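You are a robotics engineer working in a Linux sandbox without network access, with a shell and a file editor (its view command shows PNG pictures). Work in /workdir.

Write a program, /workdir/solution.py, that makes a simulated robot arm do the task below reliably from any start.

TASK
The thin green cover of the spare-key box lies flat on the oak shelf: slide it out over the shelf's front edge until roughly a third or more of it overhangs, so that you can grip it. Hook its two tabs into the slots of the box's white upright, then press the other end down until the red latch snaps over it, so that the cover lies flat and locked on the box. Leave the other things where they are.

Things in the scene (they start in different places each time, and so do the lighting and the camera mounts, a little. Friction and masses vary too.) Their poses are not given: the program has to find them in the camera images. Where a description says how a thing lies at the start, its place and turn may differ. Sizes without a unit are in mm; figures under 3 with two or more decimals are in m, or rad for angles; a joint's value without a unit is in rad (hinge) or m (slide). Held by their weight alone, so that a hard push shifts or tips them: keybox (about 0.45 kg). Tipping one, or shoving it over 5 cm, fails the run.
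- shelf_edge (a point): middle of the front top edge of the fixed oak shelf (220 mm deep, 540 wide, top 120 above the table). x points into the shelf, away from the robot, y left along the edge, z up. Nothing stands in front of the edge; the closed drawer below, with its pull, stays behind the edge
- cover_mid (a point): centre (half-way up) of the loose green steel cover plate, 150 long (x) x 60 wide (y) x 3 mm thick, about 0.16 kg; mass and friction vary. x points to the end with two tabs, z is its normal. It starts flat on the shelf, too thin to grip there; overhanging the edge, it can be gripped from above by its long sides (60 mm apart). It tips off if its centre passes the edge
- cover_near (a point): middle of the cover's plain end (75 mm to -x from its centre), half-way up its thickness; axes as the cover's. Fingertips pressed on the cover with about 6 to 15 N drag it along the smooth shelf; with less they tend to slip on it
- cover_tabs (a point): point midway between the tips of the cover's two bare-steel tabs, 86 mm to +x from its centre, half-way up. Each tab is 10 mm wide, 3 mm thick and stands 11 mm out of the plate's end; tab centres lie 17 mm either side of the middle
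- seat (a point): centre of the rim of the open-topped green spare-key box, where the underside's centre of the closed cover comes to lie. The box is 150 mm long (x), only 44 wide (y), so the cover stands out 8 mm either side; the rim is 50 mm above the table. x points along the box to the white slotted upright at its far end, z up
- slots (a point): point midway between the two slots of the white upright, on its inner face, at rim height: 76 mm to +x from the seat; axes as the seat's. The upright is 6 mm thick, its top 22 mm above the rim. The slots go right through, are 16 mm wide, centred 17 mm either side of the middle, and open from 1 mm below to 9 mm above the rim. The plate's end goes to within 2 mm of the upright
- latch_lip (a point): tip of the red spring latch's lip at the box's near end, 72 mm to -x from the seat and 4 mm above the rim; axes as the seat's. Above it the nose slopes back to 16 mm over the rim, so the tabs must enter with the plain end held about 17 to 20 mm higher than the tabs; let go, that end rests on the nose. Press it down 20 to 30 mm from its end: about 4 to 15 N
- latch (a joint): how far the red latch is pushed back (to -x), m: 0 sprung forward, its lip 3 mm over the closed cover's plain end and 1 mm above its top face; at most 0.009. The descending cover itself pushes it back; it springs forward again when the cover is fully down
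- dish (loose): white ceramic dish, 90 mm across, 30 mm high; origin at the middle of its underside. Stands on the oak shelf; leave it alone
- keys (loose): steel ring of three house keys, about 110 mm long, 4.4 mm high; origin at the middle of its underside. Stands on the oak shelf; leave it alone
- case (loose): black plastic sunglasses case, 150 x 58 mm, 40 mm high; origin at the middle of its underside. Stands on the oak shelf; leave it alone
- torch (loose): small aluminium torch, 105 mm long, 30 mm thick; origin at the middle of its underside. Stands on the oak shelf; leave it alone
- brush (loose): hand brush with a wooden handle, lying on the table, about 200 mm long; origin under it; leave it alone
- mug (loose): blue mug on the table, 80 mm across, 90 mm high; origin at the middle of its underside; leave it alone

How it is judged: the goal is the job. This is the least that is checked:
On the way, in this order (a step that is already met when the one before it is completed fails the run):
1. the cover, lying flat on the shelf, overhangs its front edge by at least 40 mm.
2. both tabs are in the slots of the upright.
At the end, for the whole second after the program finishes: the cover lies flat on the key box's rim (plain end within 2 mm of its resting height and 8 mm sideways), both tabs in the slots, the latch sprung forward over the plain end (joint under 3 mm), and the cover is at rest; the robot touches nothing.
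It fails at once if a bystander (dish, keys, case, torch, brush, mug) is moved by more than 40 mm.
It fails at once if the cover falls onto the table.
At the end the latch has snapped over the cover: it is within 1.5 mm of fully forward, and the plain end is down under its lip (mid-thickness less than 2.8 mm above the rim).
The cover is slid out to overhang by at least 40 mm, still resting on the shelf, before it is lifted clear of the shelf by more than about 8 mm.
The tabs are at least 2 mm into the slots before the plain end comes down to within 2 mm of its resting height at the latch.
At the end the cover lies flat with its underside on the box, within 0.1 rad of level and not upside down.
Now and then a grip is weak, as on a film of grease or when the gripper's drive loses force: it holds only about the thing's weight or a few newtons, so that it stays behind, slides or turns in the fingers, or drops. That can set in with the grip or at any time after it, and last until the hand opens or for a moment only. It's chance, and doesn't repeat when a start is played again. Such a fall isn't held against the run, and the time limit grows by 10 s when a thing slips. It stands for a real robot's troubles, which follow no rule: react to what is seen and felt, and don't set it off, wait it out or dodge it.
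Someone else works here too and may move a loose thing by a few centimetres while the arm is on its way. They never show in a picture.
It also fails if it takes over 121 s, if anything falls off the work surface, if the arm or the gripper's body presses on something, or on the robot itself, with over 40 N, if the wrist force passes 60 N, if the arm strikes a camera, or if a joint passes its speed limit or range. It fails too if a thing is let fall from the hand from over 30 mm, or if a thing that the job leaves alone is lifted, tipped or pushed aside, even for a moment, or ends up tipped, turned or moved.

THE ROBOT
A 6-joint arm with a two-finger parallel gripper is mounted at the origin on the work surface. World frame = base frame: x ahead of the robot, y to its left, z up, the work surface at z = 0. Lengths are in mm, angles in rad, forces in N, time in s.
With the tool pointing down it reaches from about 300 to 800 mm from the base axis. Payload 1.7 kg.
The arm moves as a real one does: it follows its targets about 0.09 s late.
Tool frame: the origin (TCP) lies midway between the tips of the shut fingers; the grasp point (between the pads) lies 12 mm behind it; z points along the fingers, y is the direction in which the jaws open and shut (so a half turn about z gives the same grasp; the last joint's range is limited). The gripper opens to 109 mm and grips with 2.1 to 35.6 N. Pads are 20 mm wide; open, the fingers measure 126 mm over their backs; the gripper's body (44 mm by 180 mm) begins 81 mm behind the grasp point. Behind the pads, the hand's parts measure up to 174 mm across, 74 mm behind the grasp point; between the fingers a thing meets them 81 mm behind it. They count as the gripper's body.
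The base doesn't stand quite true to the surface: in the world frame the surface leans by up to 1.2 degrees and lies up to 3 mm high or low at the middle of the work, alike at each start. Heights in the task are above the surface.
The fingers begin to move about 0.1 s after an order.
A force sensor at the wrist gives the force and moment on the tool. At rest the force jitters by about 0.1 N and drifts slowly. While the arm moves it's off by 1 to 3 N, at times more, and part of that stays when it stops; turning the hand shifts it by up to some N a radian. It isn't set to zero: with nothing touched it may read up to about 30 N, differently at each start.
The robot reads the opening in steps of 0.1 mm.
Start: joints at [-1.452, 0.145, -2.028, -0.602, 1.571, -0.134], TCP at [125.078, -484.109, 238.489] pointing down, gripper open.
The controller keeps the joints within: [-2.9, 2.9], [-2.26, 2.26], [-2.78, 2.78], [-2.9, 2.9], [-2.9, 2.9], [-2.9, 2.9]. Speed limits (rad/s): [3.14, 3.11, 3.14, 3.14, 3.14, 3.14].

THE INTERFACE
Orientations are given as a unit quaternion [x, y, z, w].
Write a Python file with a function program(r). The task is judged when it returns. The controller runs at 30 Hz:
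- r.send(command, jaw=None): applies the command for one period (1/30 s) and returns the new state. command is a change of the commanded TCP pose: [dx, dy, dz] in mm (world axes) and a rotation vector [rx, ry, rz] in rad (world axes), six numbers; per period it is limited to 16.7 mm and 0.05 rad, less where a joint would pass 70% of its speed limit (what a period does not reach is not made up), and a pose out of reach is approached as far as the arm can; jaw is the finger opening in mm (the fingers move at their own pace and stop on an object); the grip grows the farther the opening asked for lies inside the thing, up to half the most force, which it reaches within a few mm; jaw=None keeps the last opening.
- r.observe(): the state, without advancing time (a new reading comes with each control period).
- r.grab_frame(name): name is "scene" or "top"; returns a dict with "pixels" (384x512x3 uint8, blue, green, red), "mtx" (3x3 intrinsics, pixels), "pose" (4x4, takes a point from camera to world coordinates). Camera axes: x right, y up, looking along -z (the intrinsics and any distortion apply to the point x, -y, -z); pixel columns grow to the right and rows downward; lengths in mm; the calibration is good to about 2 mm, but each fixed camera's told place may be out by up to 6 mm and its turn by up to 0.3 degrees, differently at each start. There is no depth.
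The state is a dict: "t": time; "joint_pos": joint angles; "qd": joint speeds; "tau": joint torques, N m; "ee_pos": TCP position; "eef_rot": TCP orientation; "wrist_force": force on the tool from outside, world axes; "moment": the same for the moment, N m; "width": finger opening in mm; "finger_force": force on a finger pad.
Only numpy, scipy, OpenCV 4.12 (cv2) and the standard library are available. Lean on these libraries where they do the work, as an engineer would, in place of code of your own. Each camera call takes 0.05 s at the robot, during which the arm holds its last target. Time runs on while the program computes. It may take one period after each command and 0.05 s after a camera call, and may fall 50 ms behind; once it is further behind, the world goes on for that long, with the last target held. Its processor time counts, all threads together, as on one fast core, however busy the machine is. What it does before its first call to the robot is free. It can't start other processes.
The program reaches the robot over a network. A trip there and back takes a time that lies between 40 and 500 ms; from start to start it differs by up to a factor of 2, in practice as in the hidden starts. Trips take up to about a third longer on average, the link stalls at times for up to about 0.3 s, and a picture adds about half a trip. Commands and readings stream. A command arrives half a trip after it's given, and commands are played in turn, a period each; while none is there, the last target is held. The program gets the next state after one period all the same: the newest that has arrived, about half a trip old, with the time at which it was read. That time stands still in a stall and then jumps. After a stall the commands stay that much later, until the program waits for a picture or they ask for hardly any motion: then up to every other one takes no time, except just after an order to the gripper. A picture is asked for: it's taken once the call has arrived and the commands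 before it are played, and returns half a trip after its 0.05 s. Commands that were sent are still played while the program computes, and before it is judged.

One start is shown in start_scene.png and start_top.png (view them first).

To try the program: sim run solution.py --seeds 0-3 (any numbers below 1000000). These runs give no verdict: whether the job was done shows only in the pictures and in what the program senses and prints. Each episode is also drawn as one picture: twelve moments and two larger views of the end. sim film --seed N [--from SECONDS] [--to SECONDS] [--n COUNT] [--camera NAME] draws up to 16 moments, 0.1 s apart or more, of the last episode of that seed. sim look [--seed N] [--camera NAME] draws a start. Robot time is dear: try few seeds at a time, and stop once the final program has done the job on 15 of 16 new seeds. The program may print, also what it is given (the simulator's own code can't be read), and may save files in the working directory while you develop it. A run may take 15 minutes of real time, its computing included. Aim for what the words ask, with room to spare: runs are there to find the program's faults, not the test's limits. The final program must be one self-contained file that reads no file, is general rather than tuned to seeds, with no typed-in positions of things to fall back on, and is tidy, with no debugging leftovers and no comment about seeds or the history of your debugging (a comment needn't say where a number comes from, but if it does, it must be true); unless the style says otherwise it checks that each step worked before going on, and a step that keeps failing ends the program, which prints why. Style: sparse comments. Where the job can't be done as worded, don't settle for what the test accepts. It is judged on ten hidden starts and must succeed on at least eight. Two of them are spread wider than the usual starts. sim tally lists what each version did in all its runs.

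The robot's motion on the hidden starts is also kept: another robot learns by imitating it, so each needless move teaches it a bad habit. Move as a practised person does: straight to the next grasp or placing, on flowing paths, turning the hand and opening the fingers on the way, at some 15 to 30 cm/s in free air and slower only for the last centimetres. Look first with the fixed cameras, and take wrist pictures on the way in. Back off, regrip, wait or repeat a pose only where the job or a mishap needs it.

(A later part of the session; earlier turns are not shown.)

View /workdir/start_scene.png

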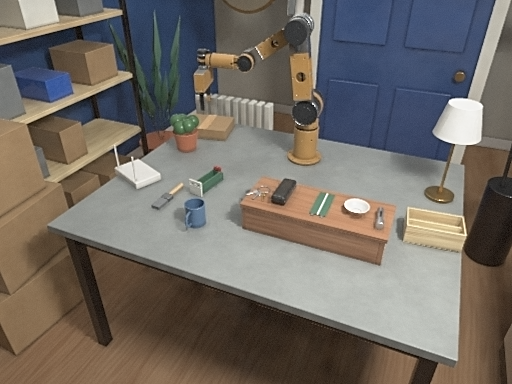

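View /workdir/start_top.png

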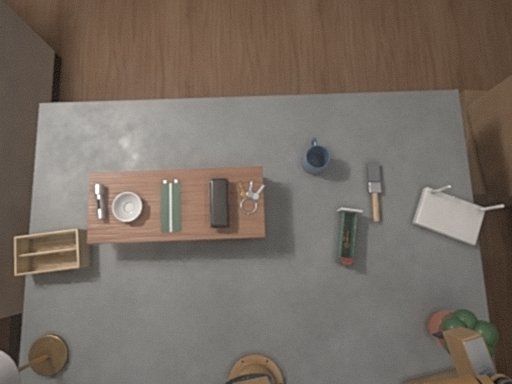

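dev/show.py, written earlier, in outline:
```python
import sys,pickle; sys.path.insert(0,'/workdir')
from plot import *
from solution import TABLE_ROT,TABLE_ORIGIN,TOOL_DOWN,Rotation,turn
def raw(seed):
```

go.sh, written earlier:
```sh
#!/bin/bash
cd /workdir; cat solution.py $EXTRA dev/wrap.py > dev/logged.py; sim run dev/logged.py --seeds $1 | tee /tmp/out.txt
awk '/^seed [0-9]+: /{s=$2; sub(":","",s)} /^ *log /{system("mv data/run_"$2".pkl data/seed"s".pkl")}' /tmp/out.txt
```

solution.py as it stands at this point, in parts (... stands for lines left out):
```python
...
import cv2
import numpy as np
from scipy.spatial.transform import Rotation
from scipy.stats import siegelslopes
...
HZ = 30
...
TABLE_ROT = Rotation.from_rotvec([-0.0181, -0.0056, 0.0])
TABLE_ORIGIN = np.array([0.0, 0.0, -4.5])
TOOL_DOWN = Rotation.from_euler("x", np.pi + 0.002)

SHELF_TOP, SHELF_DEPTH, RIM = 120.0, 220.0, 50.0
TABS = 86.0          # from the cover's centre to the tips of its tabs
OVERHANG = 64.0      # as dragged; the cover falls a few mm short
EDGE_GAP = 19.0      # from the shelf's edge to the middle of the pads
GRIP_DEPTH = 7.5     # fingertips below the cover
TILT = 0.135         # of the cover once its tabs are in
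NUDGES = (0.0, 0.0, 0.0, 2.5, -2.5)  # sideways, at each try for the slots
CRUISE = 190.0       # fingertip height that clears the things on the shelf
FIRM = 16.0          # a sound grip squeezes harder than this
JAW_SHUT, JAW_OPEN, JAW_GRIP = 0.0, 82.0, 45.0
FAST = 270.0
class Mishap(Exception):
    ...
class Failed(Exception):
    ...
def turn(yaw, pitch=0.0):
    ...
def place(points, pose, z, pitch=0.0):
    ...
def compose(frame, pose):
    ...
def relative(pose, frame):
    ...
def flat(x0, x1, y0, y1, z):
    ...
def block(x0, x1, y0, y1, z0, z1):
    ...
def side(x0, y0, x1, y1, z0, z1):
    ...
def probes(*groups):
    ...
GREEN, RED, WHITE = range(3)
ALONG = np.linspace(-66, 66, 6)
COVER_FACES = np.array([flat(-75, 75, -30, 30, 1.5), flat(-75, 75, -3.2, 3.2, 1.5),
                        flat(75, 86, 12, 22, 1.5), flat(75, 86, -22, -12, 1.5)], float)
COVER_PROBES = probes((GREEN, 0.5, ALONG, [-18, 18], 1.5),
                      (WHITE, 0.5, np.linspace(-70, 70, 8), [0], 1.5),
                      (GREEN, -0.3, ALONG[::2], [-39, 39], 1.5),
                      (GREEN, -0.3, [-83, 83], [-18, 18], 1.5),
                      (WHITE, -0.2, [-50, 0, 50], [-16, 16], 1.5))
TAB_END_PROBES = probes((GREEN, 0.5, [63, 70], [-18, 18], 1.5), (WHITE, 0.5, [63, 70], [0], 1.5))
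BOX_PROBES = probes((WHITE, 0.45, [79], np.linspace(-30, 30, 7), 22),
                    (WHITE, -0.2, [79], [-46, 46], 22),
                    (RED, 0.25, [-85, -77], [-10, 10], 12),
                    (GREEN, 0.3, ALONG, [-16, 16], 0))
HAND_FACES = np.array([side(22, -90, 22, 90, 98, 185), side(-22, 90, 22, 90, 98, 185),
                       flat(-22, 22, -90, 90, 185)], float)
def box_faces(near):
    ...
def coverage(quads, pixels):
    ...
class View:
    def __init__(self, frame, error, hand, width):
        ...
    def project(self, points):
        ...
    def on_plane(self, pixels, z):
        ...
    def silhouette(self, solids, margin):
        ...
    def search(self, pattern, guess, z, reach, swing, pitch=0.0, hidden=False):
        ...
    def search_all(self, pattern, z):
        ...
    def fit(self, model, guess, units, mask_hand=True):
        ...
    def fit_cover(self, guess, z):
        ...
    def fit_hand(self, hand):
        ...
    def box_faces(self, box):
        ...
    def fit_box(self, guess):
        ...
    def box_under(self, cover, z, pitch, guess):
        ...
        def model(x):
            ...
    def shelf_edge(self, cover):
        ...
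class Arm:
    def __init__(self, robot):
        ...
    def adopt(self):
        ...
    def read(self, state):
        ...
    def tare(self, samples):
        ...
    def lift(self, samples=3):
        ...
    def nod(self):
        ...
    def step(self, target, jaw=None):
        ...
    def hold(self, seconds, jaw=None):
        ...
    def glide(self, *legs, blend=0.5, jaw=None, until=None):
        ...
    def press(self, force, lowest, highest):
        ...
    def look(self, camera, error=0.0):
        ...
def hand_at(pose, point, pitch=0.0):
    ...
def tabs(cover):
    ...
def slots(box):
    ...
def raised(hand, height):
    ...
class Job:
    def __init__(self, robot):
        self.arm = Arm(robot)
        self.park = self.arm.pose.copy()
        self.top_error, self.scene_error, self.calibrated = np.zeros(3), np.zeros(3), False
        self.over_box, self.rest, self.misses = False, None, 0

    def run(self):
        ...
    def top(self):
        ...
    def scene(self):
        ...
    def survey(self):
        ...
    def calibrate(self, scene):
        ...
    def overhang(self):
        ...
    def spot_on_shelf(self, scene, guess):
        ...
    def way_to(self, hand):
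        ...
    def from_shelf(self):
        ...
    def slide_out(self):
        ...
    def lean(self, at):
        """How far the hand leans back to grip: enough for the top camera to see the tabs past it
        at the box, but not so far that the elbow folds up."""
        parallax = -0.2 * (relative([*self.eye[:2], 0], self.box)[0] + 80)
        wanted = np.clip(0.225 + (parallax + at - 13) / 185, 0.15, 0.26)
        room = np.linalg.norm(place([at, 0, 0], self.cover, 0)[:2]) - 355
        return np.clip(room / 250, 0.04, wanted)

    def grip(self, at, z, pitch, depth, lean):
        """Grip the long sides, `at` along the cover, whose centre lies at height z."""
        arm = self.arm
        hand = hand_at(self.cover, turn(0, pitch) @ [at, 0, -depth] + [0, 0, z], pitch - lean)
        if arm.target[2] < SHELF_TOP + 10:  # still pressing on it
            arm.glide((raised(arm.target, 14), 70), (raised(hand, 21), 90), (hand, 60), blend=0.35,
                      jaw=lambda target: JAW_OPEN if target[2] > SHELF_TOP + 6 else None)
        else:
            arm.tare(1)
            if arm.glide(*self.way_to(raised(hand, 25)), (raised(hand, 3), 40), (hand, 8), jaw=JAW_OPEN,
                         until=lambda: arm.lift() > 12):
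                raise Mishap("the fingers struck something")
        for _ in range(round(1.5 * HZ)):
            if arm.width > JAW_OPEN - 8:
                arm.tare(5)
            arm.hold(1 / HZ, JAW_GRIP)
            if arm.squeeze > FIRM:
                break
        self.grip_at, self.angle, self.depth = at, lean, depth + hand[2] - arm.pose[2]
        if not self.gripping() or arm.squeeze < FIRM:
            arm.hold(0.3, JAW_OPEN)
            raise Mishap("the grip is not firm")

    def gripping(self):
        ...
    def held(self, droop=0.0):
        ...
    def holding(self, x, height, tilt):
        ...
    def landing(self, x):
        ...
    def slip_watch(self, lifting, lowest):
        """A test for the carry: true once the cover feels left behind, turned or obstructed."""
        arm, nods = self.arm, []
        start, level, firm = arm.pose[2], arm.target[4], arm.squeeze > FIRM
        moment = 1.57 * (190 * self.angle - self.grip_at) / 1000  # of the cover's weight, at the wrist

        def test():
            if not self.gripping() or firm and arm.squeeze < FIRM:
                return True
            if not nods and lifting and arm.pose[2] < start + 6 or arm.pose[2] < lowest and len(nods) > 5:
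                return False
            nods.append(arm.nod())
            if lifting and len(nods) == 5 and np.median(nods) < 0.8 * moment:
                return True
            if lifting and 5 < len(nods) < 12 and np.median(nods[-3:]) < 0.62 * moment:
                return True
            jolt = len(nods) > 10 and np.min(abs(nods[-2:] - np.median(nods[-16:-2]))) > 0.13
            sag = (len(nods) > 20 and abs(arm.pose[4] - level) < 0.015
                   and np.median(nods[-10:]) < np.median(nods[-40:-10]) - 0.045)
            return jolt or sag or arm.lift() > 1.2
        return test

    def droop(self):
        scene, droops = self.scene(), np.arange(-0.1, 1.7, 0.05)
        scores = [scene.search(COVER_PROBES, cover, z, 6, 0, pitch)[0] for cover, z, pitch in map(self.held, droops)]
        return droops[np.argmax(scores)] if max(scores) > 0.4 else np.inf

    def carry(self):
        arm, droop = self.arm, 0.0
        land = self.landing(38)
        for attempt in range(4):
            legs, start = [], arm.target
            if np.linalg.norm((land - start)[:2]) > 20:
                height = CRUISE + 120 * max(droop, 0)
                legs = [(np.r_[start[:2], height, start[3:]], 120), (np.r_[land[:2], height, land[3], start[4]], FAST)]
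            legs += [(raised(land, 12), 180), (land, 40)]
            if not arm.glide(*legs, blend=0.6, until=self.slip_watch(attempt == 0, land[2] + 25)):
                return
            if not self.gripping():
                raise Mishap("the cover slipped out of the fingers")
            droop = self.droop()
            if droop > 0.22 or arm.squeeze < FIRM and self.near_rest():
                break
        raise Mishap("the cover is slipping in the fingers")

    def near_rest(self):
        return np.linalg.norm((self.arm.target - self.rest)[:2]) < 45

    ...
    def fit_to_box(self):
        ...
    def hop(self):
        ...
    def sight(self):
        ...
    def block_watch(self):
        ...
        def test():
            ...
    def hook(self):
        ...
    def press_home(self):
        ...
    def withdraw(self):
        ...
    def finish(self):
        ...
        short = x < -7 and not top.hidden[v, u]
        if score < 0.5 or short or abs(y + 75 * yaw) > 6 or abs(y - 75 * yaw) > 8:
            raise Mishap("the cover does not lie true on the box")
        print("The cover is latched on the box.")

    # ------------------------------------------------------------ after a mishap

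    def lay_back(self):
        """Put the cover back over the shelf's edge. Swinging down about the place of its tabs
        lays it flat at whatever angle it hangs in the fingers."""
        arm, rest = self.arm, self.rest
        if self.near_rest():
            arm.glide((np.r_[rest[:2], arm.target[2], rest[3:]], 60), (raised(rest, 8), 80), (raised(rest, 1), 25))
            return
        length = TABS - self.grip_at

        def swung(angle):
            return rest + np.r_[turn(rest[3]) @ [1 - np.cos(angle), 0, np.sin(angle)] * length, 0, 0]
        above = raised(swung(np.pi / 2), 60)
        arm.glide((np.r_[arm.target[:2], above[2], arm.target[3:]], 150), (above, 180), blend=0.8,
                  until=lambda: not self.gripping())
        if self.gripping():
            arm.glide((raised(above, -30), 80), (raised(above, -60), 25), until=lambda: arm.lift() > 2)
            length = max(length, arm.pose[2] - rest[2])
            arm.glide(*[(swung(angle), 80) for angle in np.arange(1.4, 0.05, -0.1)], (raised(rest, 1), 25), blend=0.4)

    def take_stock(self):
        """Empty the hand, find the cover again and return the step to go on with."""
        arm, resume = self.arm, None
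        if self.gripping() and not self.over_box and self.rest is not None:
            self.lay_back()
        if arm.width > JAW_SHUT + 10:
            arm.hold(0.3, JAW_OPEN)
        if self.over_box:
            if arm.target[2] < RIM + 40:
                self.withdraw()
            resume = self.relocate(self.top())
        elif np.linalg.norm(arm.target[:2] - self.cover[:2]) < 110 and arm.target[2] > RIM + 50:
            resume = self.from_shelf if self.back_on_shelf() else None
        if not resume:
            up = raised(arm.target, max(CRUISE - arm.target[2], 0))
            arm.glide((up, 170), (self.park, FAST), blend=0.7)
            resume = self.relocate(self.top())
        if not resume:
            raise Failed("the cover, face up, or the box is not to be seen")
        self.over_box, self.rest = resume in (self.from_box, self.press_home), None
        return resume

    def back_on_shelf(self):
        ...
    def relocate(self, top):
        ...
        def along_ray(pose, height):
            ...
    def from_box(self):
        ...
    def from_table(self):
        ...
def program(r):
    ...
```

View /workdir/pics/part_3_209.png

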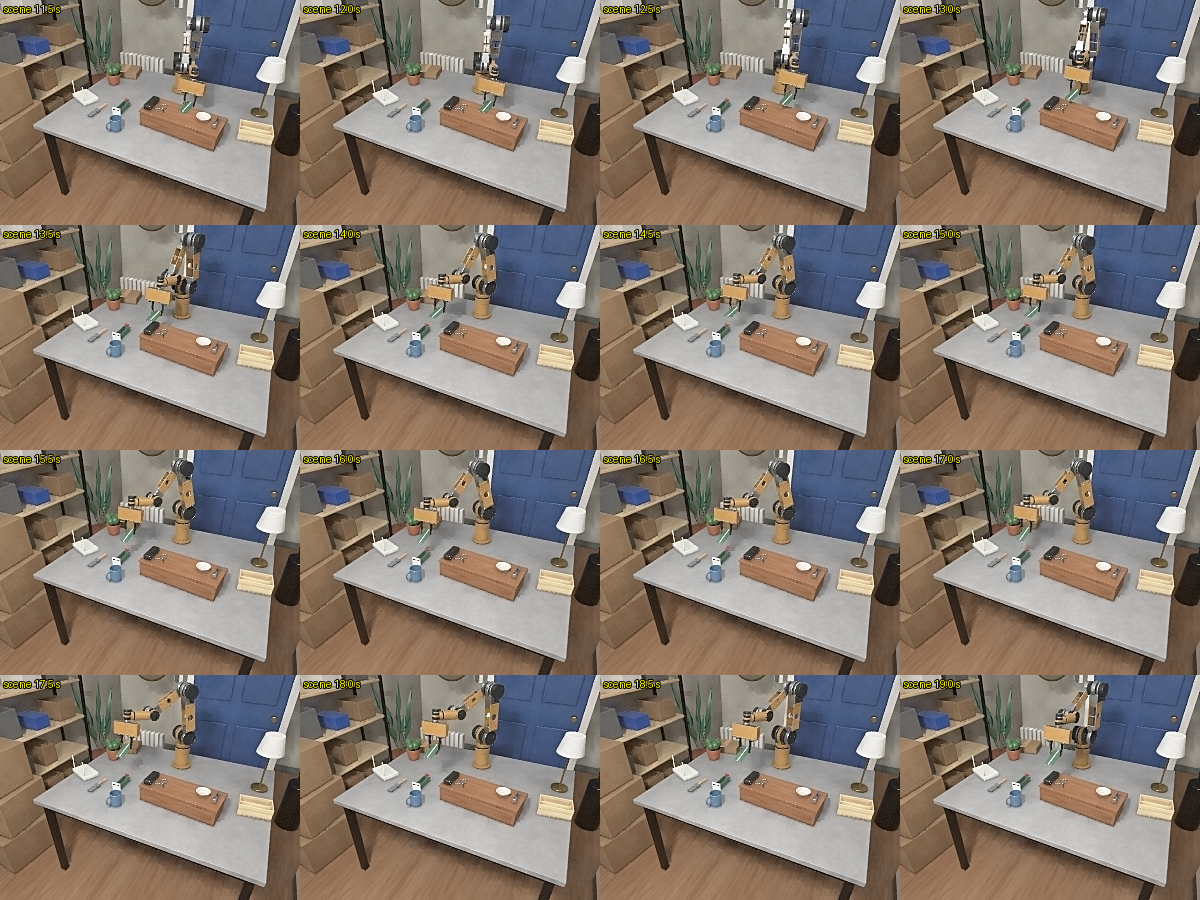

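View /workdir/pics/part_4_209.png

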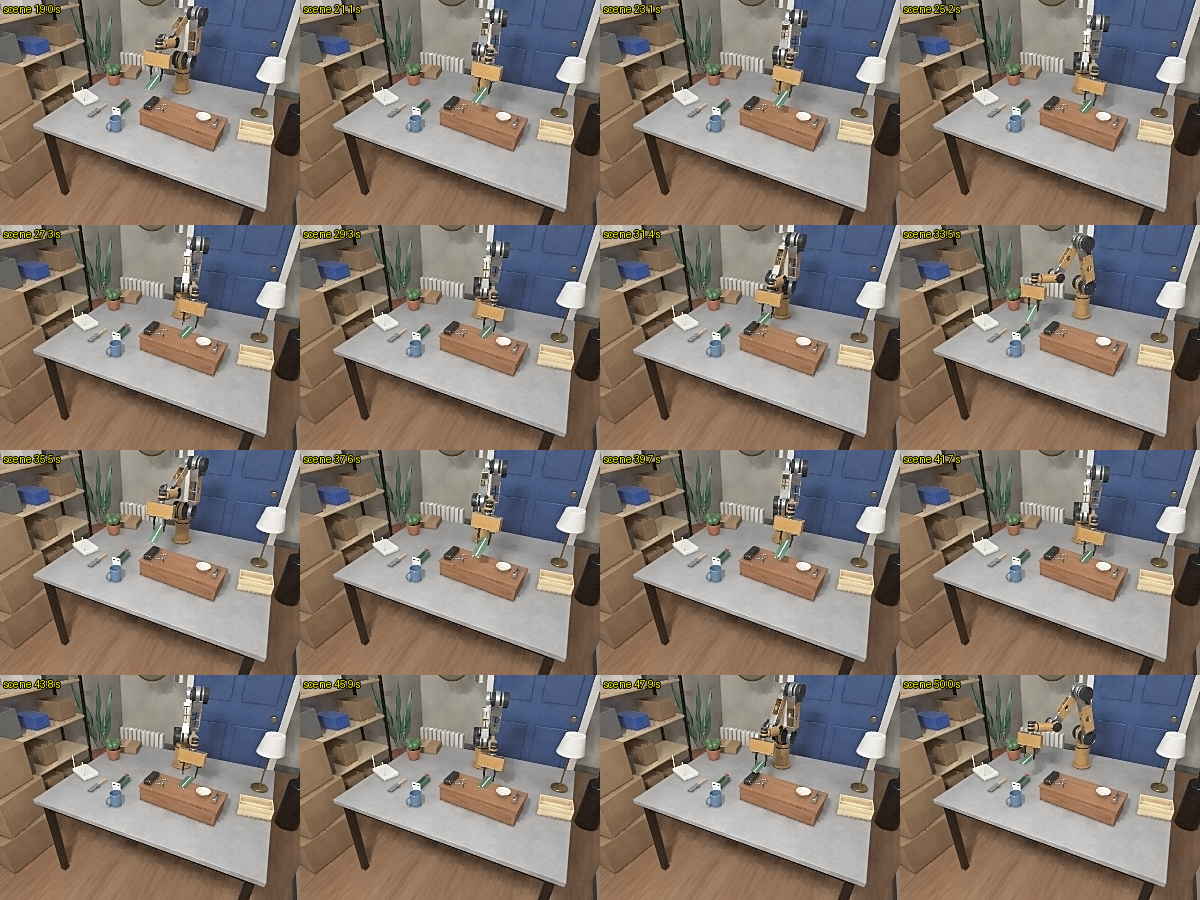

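```bash
cd /workdir && dev/go.sh 209; cd dev; python3 show.py 209 11 18
```

View /tmp/p.png

```text
seed 209: ran (24.32 s, 0.25 s of it while the program computed)
  peaks (forces smoothed over 0.04 s; joint_speed as a share of its limit): {'wrist_N': 16.87, 'joint_speed': 0.26}
  printed:
    log 70505033
    survey [523.902 173.556   0.034] [ 527.579 -292.46     0.023] [433.875 199.726  -0.099] [-4.99   7.591  4.251]
    calib [-1.636 -5.133 -0.   ]
    shelf look 5.7 0.97 [ 0.786 -0.518  0.018] -18.024921804482275
    drag 14.925679754062996 0.15121123047288804 -14.0
    shelf look 9.1 0.9 [ 3.456 -1.49  -0.017] 60.54357907588781
    grip 11.2 -34.147245517583855 59.598 17.790085673332214 [-0.188  0.014  0.041  0.     0.   ]
    droop 14.6 0.05000000000000002 0.8456184469163417
    sight 17.1 0.38 0.94 [-2.8    0.944  0.029] [-0.001 -0.839 -0.002] -0.005983519753591793
    end 22.8 0.9513517503316203 [ 4.742 -0.755  0.004] [ 0.237  0.043 -0.016]
    The cover is latched on the box.
seed 209 drawn, picture: /workdir/pics/film_58_209.png
1 run
```

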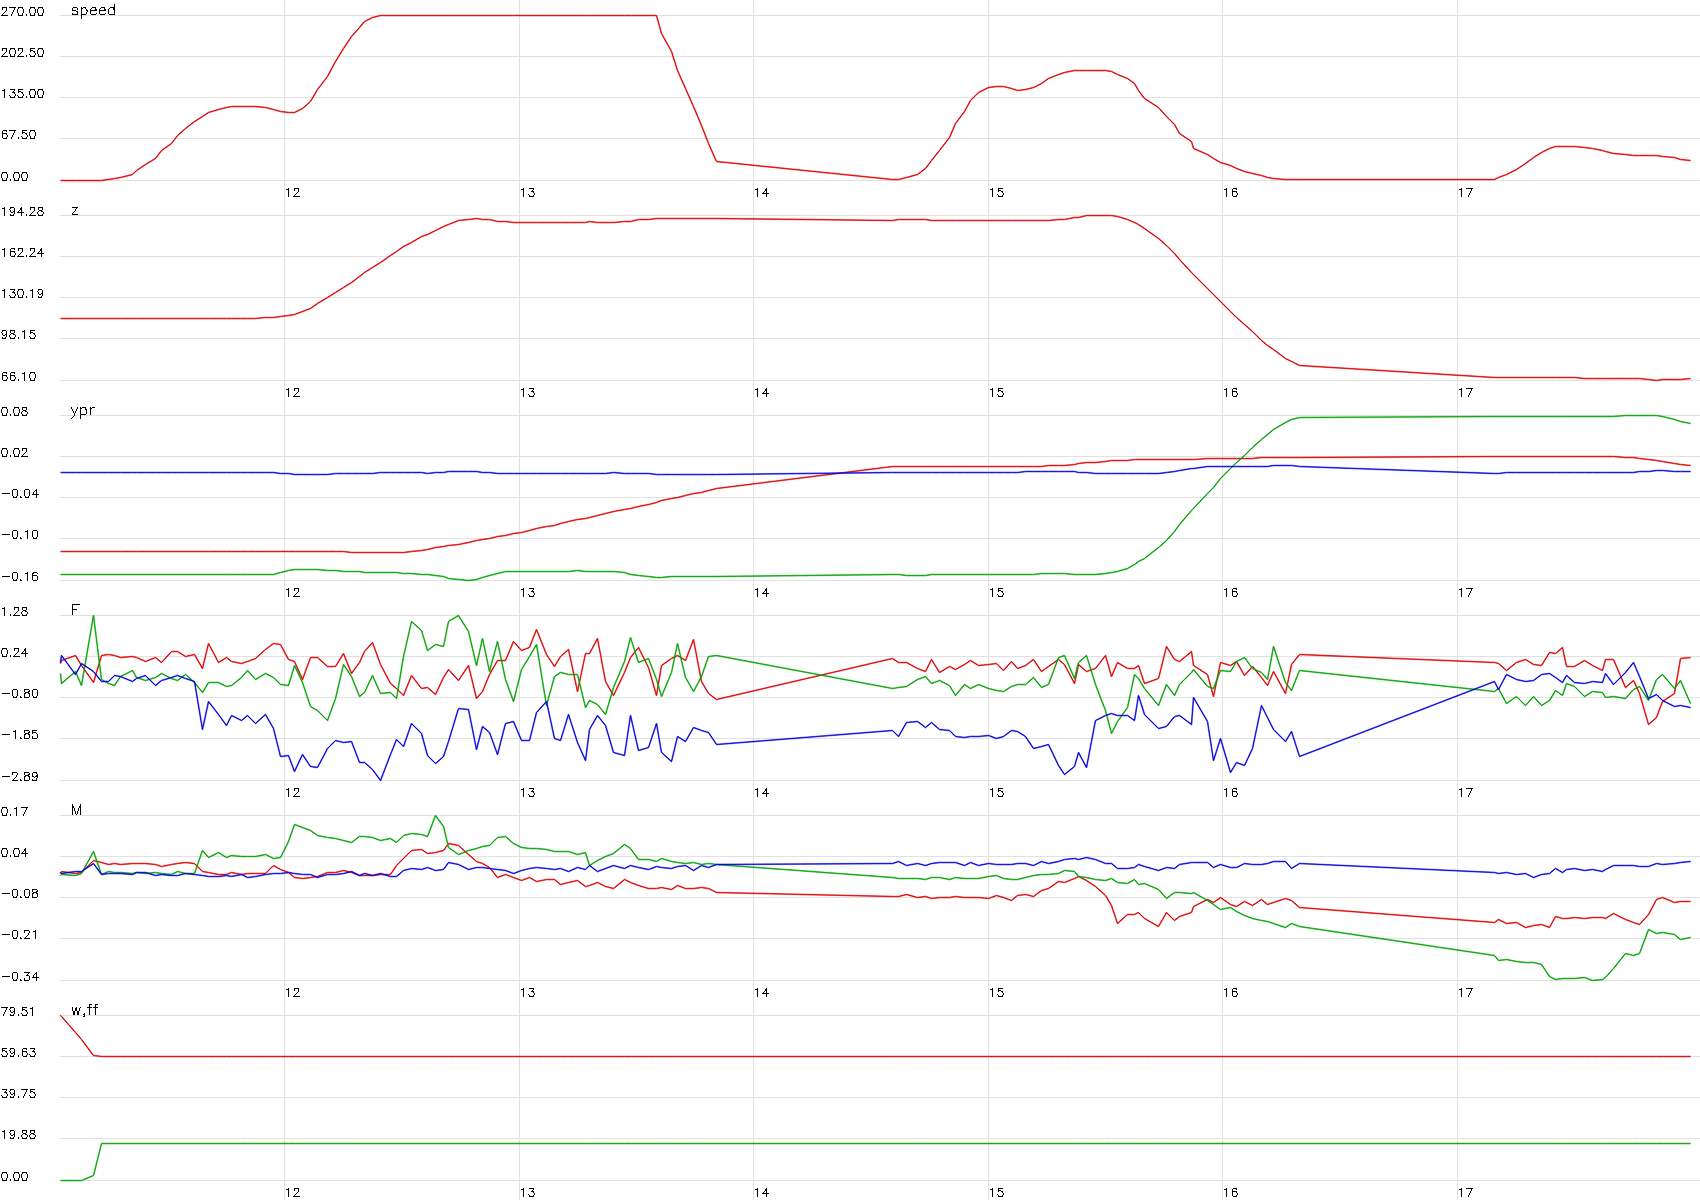

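```bash
cd /workdir/dev && cat > bias.py <<'E'
from show import *
import glob,re
np.set_printoptions(precision=3,suppress=True,linewidth=200)
rows=[]
for s in [0,1,2,3,5,8,9,11,209,1010]:
    d=load(s);t=d['t'];S=d['L']['s']
    R=Rotation.from_quat([x['eef_rot'] for x in S]);Mw=np.array([x['moment'] for x in S]);Fw=np.array([x['wrist_force'] for x in S])
    Mt=R.inv().apply(Mw);Ft=R.inv().apply(Fw)
    g=np.flatnonzero((d['ff']>16)&(d['p'][:,2]>105)&(d['p'][:,2]<120)&(t>(40 if s==1010 else 0))&(abs(d['e'][:,1])>0.03))
    if not len(g): continue
    i=g[0]; m=np.flatnonzero((t>t[i])&(t<t[i]+6)&(d['p'][:,2]>125)&(d['ff']>10))
    z=slice(i-14,i-8)
    old=d['H'].apply(d['Mw']-d['Mw'][z].mean(0))[m,1]+1.1*(d['e'][m,1]-d['e'][i,1])
    new=-(Mt-Mt[z].mean(0))[m,1]
    dp=d['e'][m,1]-d['e'][i,1]
    print(s,'M0',Mt[z].mean(0),'dyaw %.2f'%(d['e'][m[-1],0]-d['e'][i,0]))
    print('  old',np.array([np.median(c) for c in np.array_split(old,9)]))
    print('  new',np.array([np.median(c) for c in np.array_split(new+1.1*dp,9)]))
    dF=R.apply(Ft-Ft[z].mean(0))[m,2];print('  Fz old %.2f new %.2f'%(np.median((Fw-Fw[z].mean(0))[m,2][-10:]),np.median(dF[-10:])))
E
python3 bias.py
```

```text
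0 M0 [ 0.325 -0.153 -0.039] dyaw 0.12
  old [0.123 0.105 0.114 0.091 0.09  0.067 0.058 0.046 0.023]
  new [ 0.123  0.104  0.108  0.079  0.07   0.042  0.027  0.01  -0.016]
  Fz old -1.06 new -0.80
1 M0 [-0.018 -0.214  0.22 ] dyaw -0.27
  old [0.102 0.103 0.1   0.1   0.097 0.096 0.093 0.07  0.083]
  new [0.102 0.103 0.1   0.1   0.097 0.096 0.091 0.067 0.078]
  Fz old -1.29 new -1.18
2 M0 [ 0.41  -0.053  0.043] dyaw -0.00
  old [0.148 0.117 0.141 0.143 0.144 0.134 0.139 0.135 0.168]
  new [0.149 0.119 0.143 0.144 0.145 0.135 0.14  0.136 0.171]
  Fz old -1.13 new -1.13
3 M0 [ 0.014 -0.027 -0.011] dyaw -0.18
  old [0.121 0.096 0.118 0.118 0.12  0.114 0.116 0.107 0.128]
  new [0.121 0.096 0.118 0.118 0.121 0.116 0.118 0.108 0.129]
  Fz old -1.32 new -0.70
5 M0 [-1.355  0.335 -0.284] dyaw -0.15
  old [0.104 0.098 0.112 0.117 0.107 0.116 0.134 0.119 0.119]
  new [ 0.103  0.084  0.068  0.036 -0.035 -0.039 -0.022 -0.065 -0.083]
  Fz old -0.84 new -0.53
8 M0 [ 0.152 -0.299  0.058] dyaw -0.19
  old [0.079 0.071 0.08  0.071 0.067 0.059 0.06  0.053 0.086]
  new [0.079 0.072 0.085 0.08  0.08  0.078 0.081 0.078 0.111]
  Fz old -1.35 new -1.15
9 M0 [-0.096  0.124 -0.198] dyaw 0.02
  old [0.083 0.058 0.083 0.085 0.081 0.077 0.076 0.081 0.1  ]
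  new [0.083 0.059 0.084 0.086 0.083 0.079 0.078 0.083 0.103]
  Fz old -0.95 new -1.81
11 M0 [-0.038 -0.123 -0.12 ] dyaw -0.16
  old [0.121 0.122 0.114 0.119 0.117 0.121 0.118 0.11  0.148]
  new [0.121 0.121 0.112 0.117 0.113 0.115 0.11  0.1   0.137]
  Fz old -1.20 new -2.16
209 M0 [-0.871 -0.473 -0.445] dyaw 0.14
  old [ 0.115  0.113  0.084  0.059  0.026 -0.015 -0.007 -0.014  0.031]
  new [0.113 0.115 0.11  0.105 0.101 0.096 0.104 0.104 0.152]
  Fz old -1.22 new -1.84
1010 M0 [-0.986 -0.608  0.485] dyaw 0.15
  old [0.096 0.071 0.089 0.08  0.075 0.055 0.042 0.043 0.064]
  new [0.097 0.076 0.116 0.122 0.139 0.149 0.149 0.17  0.192]
  Fz old -1.27 new -0.87
```

```bash
cd /workdir && cat > dev/mkfinal.sh <<'E'
grep -v '#DBG' /workdir/dev/debug_solution.py > /workdir/solution.py
E
python3 - <<'E'
s=open('dev/debug_solution.py').read()
def rep(a,b):
    global s
    assert s.count(a)==1,a
    s=s.replace(a,b)
rep("arm, nods = self.arm, []","arm, nods, yaws = self.arm, [], []")
rep("            nods.append(arm.nod())\n","            nods.append(arm.nod())\n            yaws.append(arm.pose[3])\n")
rep("""            sag = (len(nods) > 20 and abs(arm.pose[4] - level) < 0.015
                   and np.median(nods[-10:]) < np.median(nods[-40:-10]) - 0.045)
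""","""            drift = 0.9 * np.ptp(yaws[-20:])  # of the sensor, as the hand turns
            sag = (len(nods) > 20 and abs(arm.pose[4] - level) < 0.015
                   and np.median(nods[-10:]) < np.median(nods[-40:-10]) - 0.045 - drift)
""")
rep("np.arange(-0.1, 1.7, 0.05)","np.arange(0, 1.7, 0.05)")
rep("""    def carry(self):
""","""    def carry(self):
        \"\"\"Land the tabs on the rim, which levers a cover that droops a little back into place.\"\"\"
""")
rep("""            legs, start = [], arm.target
            if np.linalg.norm((land - start)[:2]) > 20:
                height = CRUISE + 120 * max(droop, 0)
""","""            legs, start, hang = [], arm.target, (TABS - self.grip_at) * droop
            if np.linalg.norm((land - start)[:2]) > 20:
                height = CRUISE + hang
""")
rep("""            legs += [(raised(land, 12), 180), (land, 40)]
            if not arm.glide(*legs, blend=0.6, until=self.slip_watch(attempt == 0, land[2] + 25)):
""","""            if legs or start[2] > land[2] + 12 + hang:
                legs.append((raised(land, 12 + hang), 180))
            if not arm.glide(*legs, (land, 40), blend=0.6, until=self.slip_watch(attempt == 0, land[2] + 25 + hang)):
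""")
rep("if droop > 0.22 or arm.squeeze < FIRM and self.near_rest():","if droop > 0.47 or self.near_rest() and (droop > 0.22 or arm.squeeze < FIRM):")
open('dev/debug_solution.py','w').write(s)
E
sed -n '/def slip_watch/,/def near_rest/p' dev/debug_solution.py
mk(){ sed "s/TRIG/$2/; s/DUR/$3/; s/WJ/$4/" dev/weak_t.py > dev/weak_$1.py; }; mk D "x['t']>st['t0']+1.5 and x['ee_pos'][1]<40" 8 59.85; EXTRA="dev/weak_D.py" dev/go.sh 209;  cd dev; python3 show.py 209 11 22
```

```text
    def slip_watch(self, lifting, lowest):
        """A test for the carry: true once the cover feels left behind, turned or obstructed."""
        arm, nods, yaws = self.arm, [], []
        start, level, firm = arm.pose[2], arm.target[4], arm.squeeze > FIRM
        moment = 1.57 * (190 * self.angle - self.grip_at) / 1000  # of the cover's weight, at the wrist

        def test():
            if not self.gripping() or firm and arm.squeeze < FIRM:
                return True
            if not nods and lifting and arm.pose[2] < start + 6 or arm.pose[2] < lowest and len(nods) > 5:
                return False
            nods.append(arm.nod())
            yaws.append(arm.pose[3])
            if lifting and len(nods) == 5 and np.median(nods) < 0.8 * moment:
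                return True
            if lifting and 5 < len(nods) < 12 and np.median(nods[-3:]) < 0.62 * moment:
                return True
            jolt = len(nods) > 10 and np.min(abs(nods[-2:] - np.median(nods[-16:-2]))) > 0.13
            drift = 0.9 * np.ptp(yaws[-20:])  # of the sensor, as the hand turns
            sag = (len(nods) > 20 and abs(arm.pose[4] - level) < 0.015
                   and np.median(nods[-10:]) < np.median(nods[-40:-10]) - 0.045 - drift)
            return jolt or sag or arm.lift() > 1.2
        return test

    def droop(self):
        scene, droops = self.scene(), np.arange(0, 1.7, 0.05)
        scores = [scene.search(COVER_PROBES, cover, z, 6, 0, pitch)[0] for cover, z, pitch in map(self.held, droops)]
        print("droop", round(self.arm.time, 1), droops[np.argmax(scores)], max(scores))  #DBG
        return droops[np.argmax(scores)] if max(scores) > 0.4 else np.inf

    def carry(self):
        """Land the tabs on the rim, which levers a cover that droops a little back into place."""
        arm, droop = self.arm, 0.0
        land = self.landing(38)
        for attempt in range(4):
            legs, start, hang = [], arm.target, (TABS - self.grip_at) * droop
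            if np.linalg.norm((land - start)[:2]) > 20:
                height = CRUISE + hang
                legs = [(np.r_[start[:2], height, start[3:]], 120), (np.r_[land[:2], height, land[3], start[4]], FAST)]
            if legs or start[2] > land[2] + 12 + hang:
                legs.append((raised(land, 12 + hang), 180))
            if not arm.glide(*legs, (land, 40), blend=0.6, until=self.slip_watch(attempt == 0, land[2] + 25 + hang)):
                return
            if not self.gripping():
                raise Mishap("the cover slipped out of the fingers")
            droop = self.droop()
            if droop > 0.47 or self.near_rest() and (droop > 0.22 or arm.squeeze < FIRM):
                break
        raise Mishap("the cover is slipping in the fingers")

    def near_rest(self):
seed 209: ran (38.96 s, 0.13 s of it while the program computed)
  peaks (forces smoothed over 0.04 s; joint_speed as a share of its limit): {'wrist_N': 16.62, 'joint_speed': 0.28}
  printed:
    log 70505033
    survey [523.902 173.556   0.034] [ 527.579 -292.46     0.023] [433.875 199.726  -0.099] [-4.99   7.591  4.251]
    calib [-1.925 -5.23   0.   ]
    shelf look 5.7 0.97 [ 0.748 -0.518  0.018] -17.987132559031892
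    drag 14.630103546711236 0.15074410859785076 -14.0
    shelf look 9.1 0.9 [ 3.232 -1.458 -0.017] 60.76817143021151
    grip 11.2 -33.916174021121634 59.598 17.7 [-0.173  0.014  0.053  0.    -0.   ]
    WEAK 13.2417 [424.289  34.674 186.013]
    droop 14.9 1.05 0.7764267125322173
    14.9 s: the cover is slipping in the fingers
    shelf look 26.3 0.95 [-0.841 -1.779  0.007] 61.639042684604235
    grip 28.6 -32.747433658063756 59.598 17.7 [ 0.018  0.014  0.05   0.    -0.   ]
    droop 30.6 0.6000000000000001 0.9297879646221796
    30.6 s: the cover is slipping in the fingers
    shelf look 33.4 0.05 [0. 0. 0.] 61.639042684604235
    Stopped: the cover, face up, or the box is not to be seen
seed 209 drawn, picture: /workdir/pics/film_59_209.png
1 run
```

```bash
cd /workdir && cp data/seed209.pkl data/seed1209.pkl; sim film --seed 209 --from 28.5 --to 36 --n 16; cd dev; python3 show.py 209 28 34
```

View /tmp/p.png

View /tmp/a.png

View /workdir/pics/film_59_209.png

```text
picture: /workdir/pics/part_5_209.png
```

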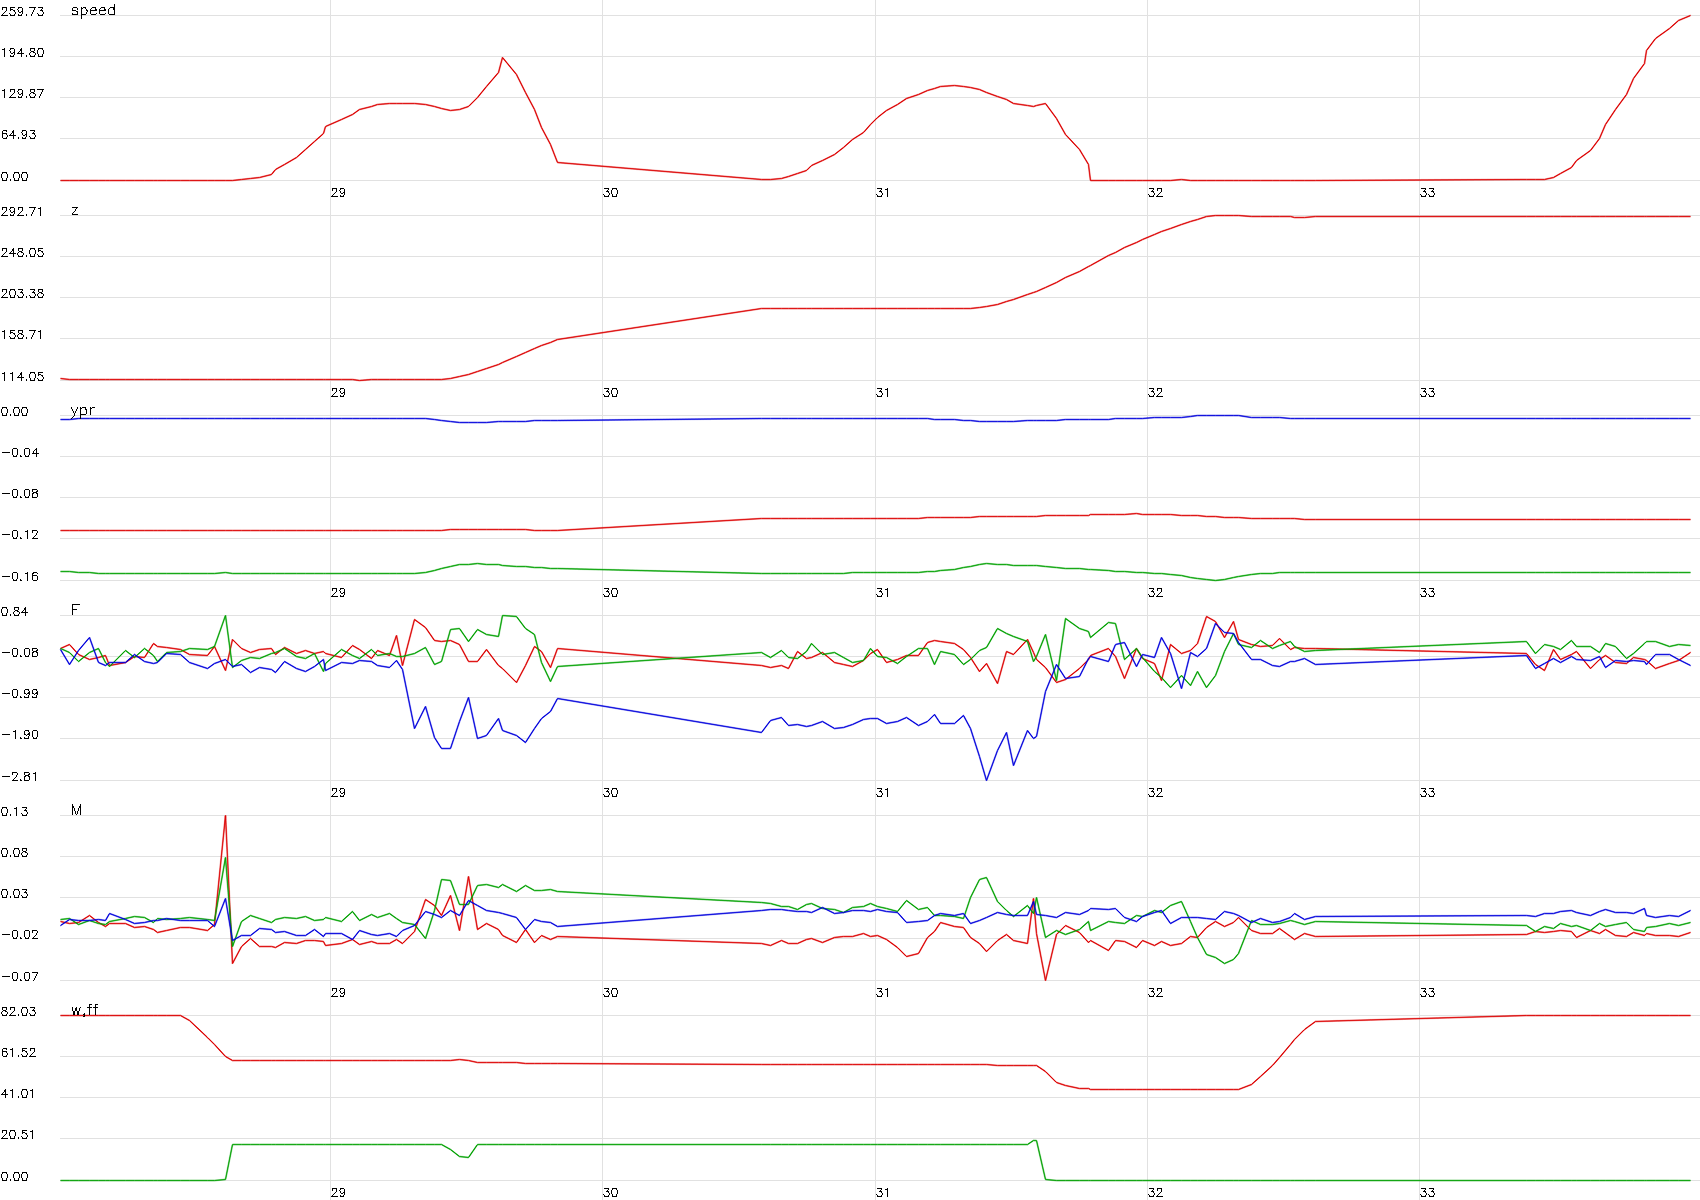

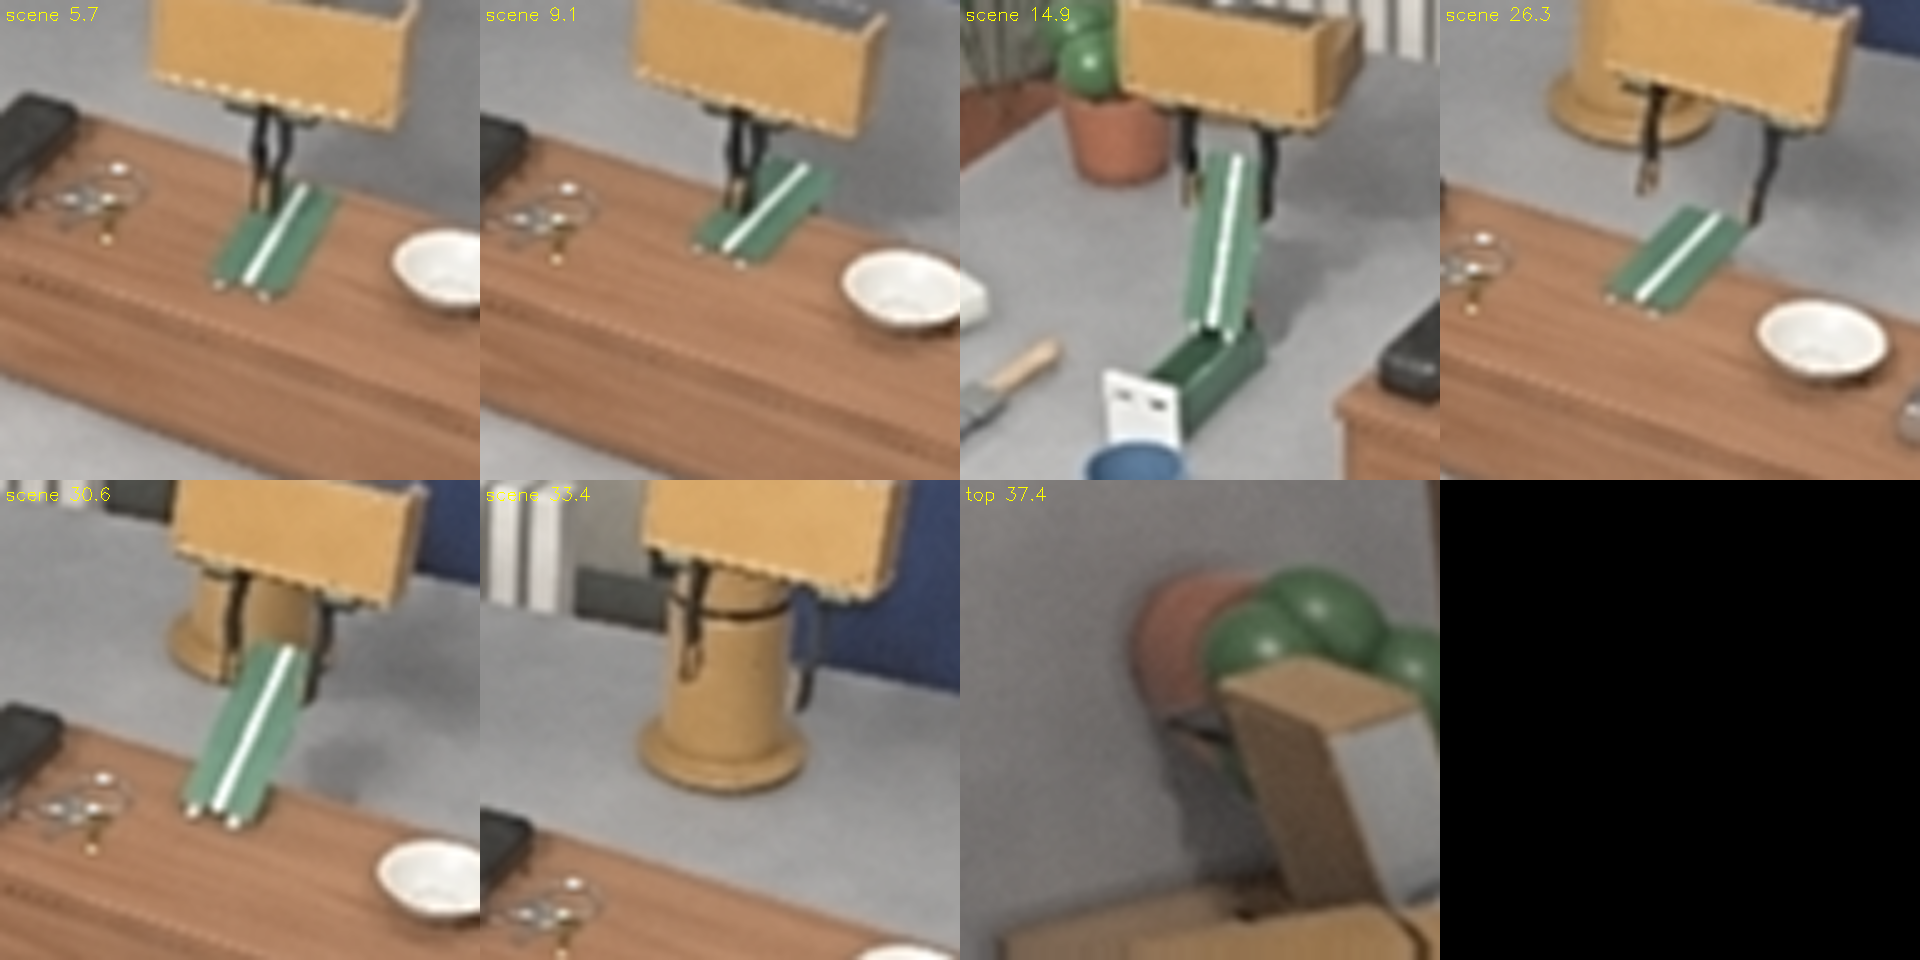

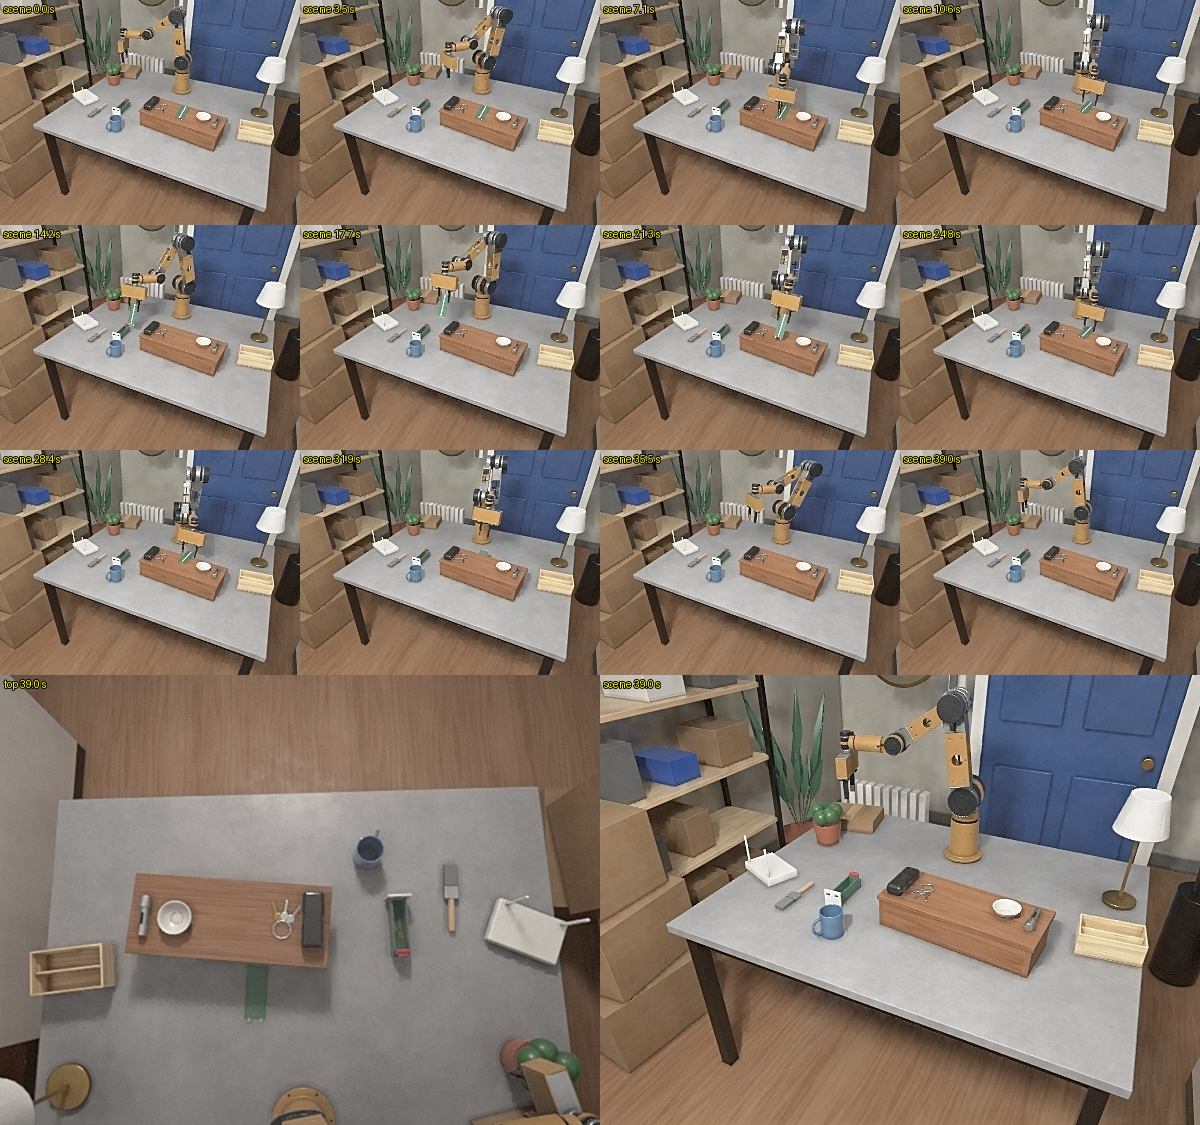

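```bash
cd /workdir && python3 - <<'E'
s=open('dev/debug_solution.py').read()
def rep(a,b):
    global s
    assert s.count(a)==1,a
    s=s.replace(a,b)
rep("GRIP_DEPTH = 7.5     #","GRIP_DEPTH = 11.0    #")
rep("(raised(hand, 21), 90), (hand, 60)","(raised(hand, depth + 13), 90), (hand, 60)")
rep("np.clip(0.225 + (parallax","np.clip(0.26 + (parallax")
rep("self.over_box, self.rest, self.misses = False, None, 0","self.over_box, self.rest, self.drooped, self.misses = False, None, 0.0, 0")
rep("""        arm, droop = self.arm, 0.0
        land = self.landing(38)
""","""        arm, land, self.drooped = self.arm, self.landing(38), 0.0
""")
rep("(TABS - self.grip_at) * droop\n","(TABS - self.grip_at) * self.drooped\n")
rep("""            droop = self.droop()
            if droop > 0.47 or self.near_rest() and (droop > 0.22 or arm.squeeze < FIRM):
""","""            self.drooped = self.droop()
            if self.drooped > 0.47 or self.near_rest() and (self.drooped > 0.17 or arm.squeeze < FIRM):
""")
rep("(self.arm.target - self.rest)[:2]) < 45","(self.arm.target - self.rest)[:2]) < 130")
a=s.index("    def lay_back(self):"); b=s.index("    def take_stock(self):")
s=s[:a]+'''    def lay_back(self):
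        """Put the cover back over the shelf's edge: the way it came while its tabs may still rest there,
        else swinging down about the place of its tabs, which lays it flat however steeply it hangs."""
        arm, rest, length = self.arm, self.rest, TABS - self.grip_at
        low = raised(rest, GRIP_DEPTH)  # it may have slid down to the fingertips

        def swung(angle):
            return low + np.r_[turn(rest[3]) @ [1 - np.cos(angle), 0, np.sin(angle)] * length, 0, 0]
        if self.near_rest() and self.drooped < 0.72:
            back = np.r_[rest[:2], arm.target[2], rest[3:]]
            arm.glide((back, 90), (np.minimum(back, low), 70))
        else:
            above = raised(swung(np.pi / 2), 50)
            if arm.glide((np.r_[arm.target[:2], above[2], arm.target[3:]], 120), (above, 180), blend=0.8,
                         until=lambda: not self.gripping()):
                return
            arm.glide((raised(above, -30), 80), (raised(above, -55), 25), until=lambda: arm.lift() > 2)
            length = max(length, arm.pose[2] - low[2])
            arm.glide(*[(swung(angle), 80) for angle in np.arange(1.4, 0.05, -0.1)], (low, 40), blend=0.4)
        arm.press(2.5, rest[2] + 3, np.inf)

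'''+s[b:]
open('dev/debug_solution.py','w').write(s)
E
mk(){ sed "s/TRIG/$2/; s/DUR/$3/; s/WJ/$4/" dev/weak_t.py > dev/weak_$1.py; }; mk E "x['t']>st['t0']+0.3" 14 59.87; EXTRA="dev/weak_E.py" dev/go.sh 209;  cd dev; python3 show.py 209 11 40
```

```text
seed 209: ran (35.42 s, 0.17 s of it while the program computed)
  peaks (forces smoothed over 0.04 s; joint_speed as a share of its limit): {'wrist_N': 16.82, 'joint_speed': 0.26}
  printed:
    log 70505033
    survey [523.902 173.556   0.034] [ 527.579 -292.46     0.023] [433.875 199.726  -0.099] [-4.99   7.591  4.251]
    calib [-1.804 -5.237  0.   ]
    shelf look 5.7 0.97 [ 0.777 -0.51   0.018] -18.01479126304001
    drag 14.838951909375337 0.15108500111887962 -14.0
    shelf look 9.1 0.9 [ 3.247 -1.506 -0.017] 60.75309305572015
    grip 11.2 -33.92143386463029 59.976 17.7 [-0.237  0.091 -0.063  0.001  0.   ]
    WEAK 11.575 [413.429 190.599 104.822]
    droop 13.3 0.6000000000000001 0.959661154448986
    13.3 s: the cover is slipping in the fingers
    shelf look 21.2 0.95 [-0.871 -1.926  0.011] 61.65621125562569
    grip 23.5 -32.56923616629796 59.598 17.7 [ 0.033  0.015  0.083  0.    -0.   ]
    sight 28.3 0.37 0.97 [-0.258  1.585  0.024] [-0.024 -0.576 -0.001] 0.07833030121399531
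    end 33.8 0.956471874533842 [ 4.594 -0.563 -0.004] [ 0.186 -0.885 -0.   ]
    The cover is latched on the box.
seed 209 drawn, picture: /workdir/pics/film_60_209.png
1 run
```

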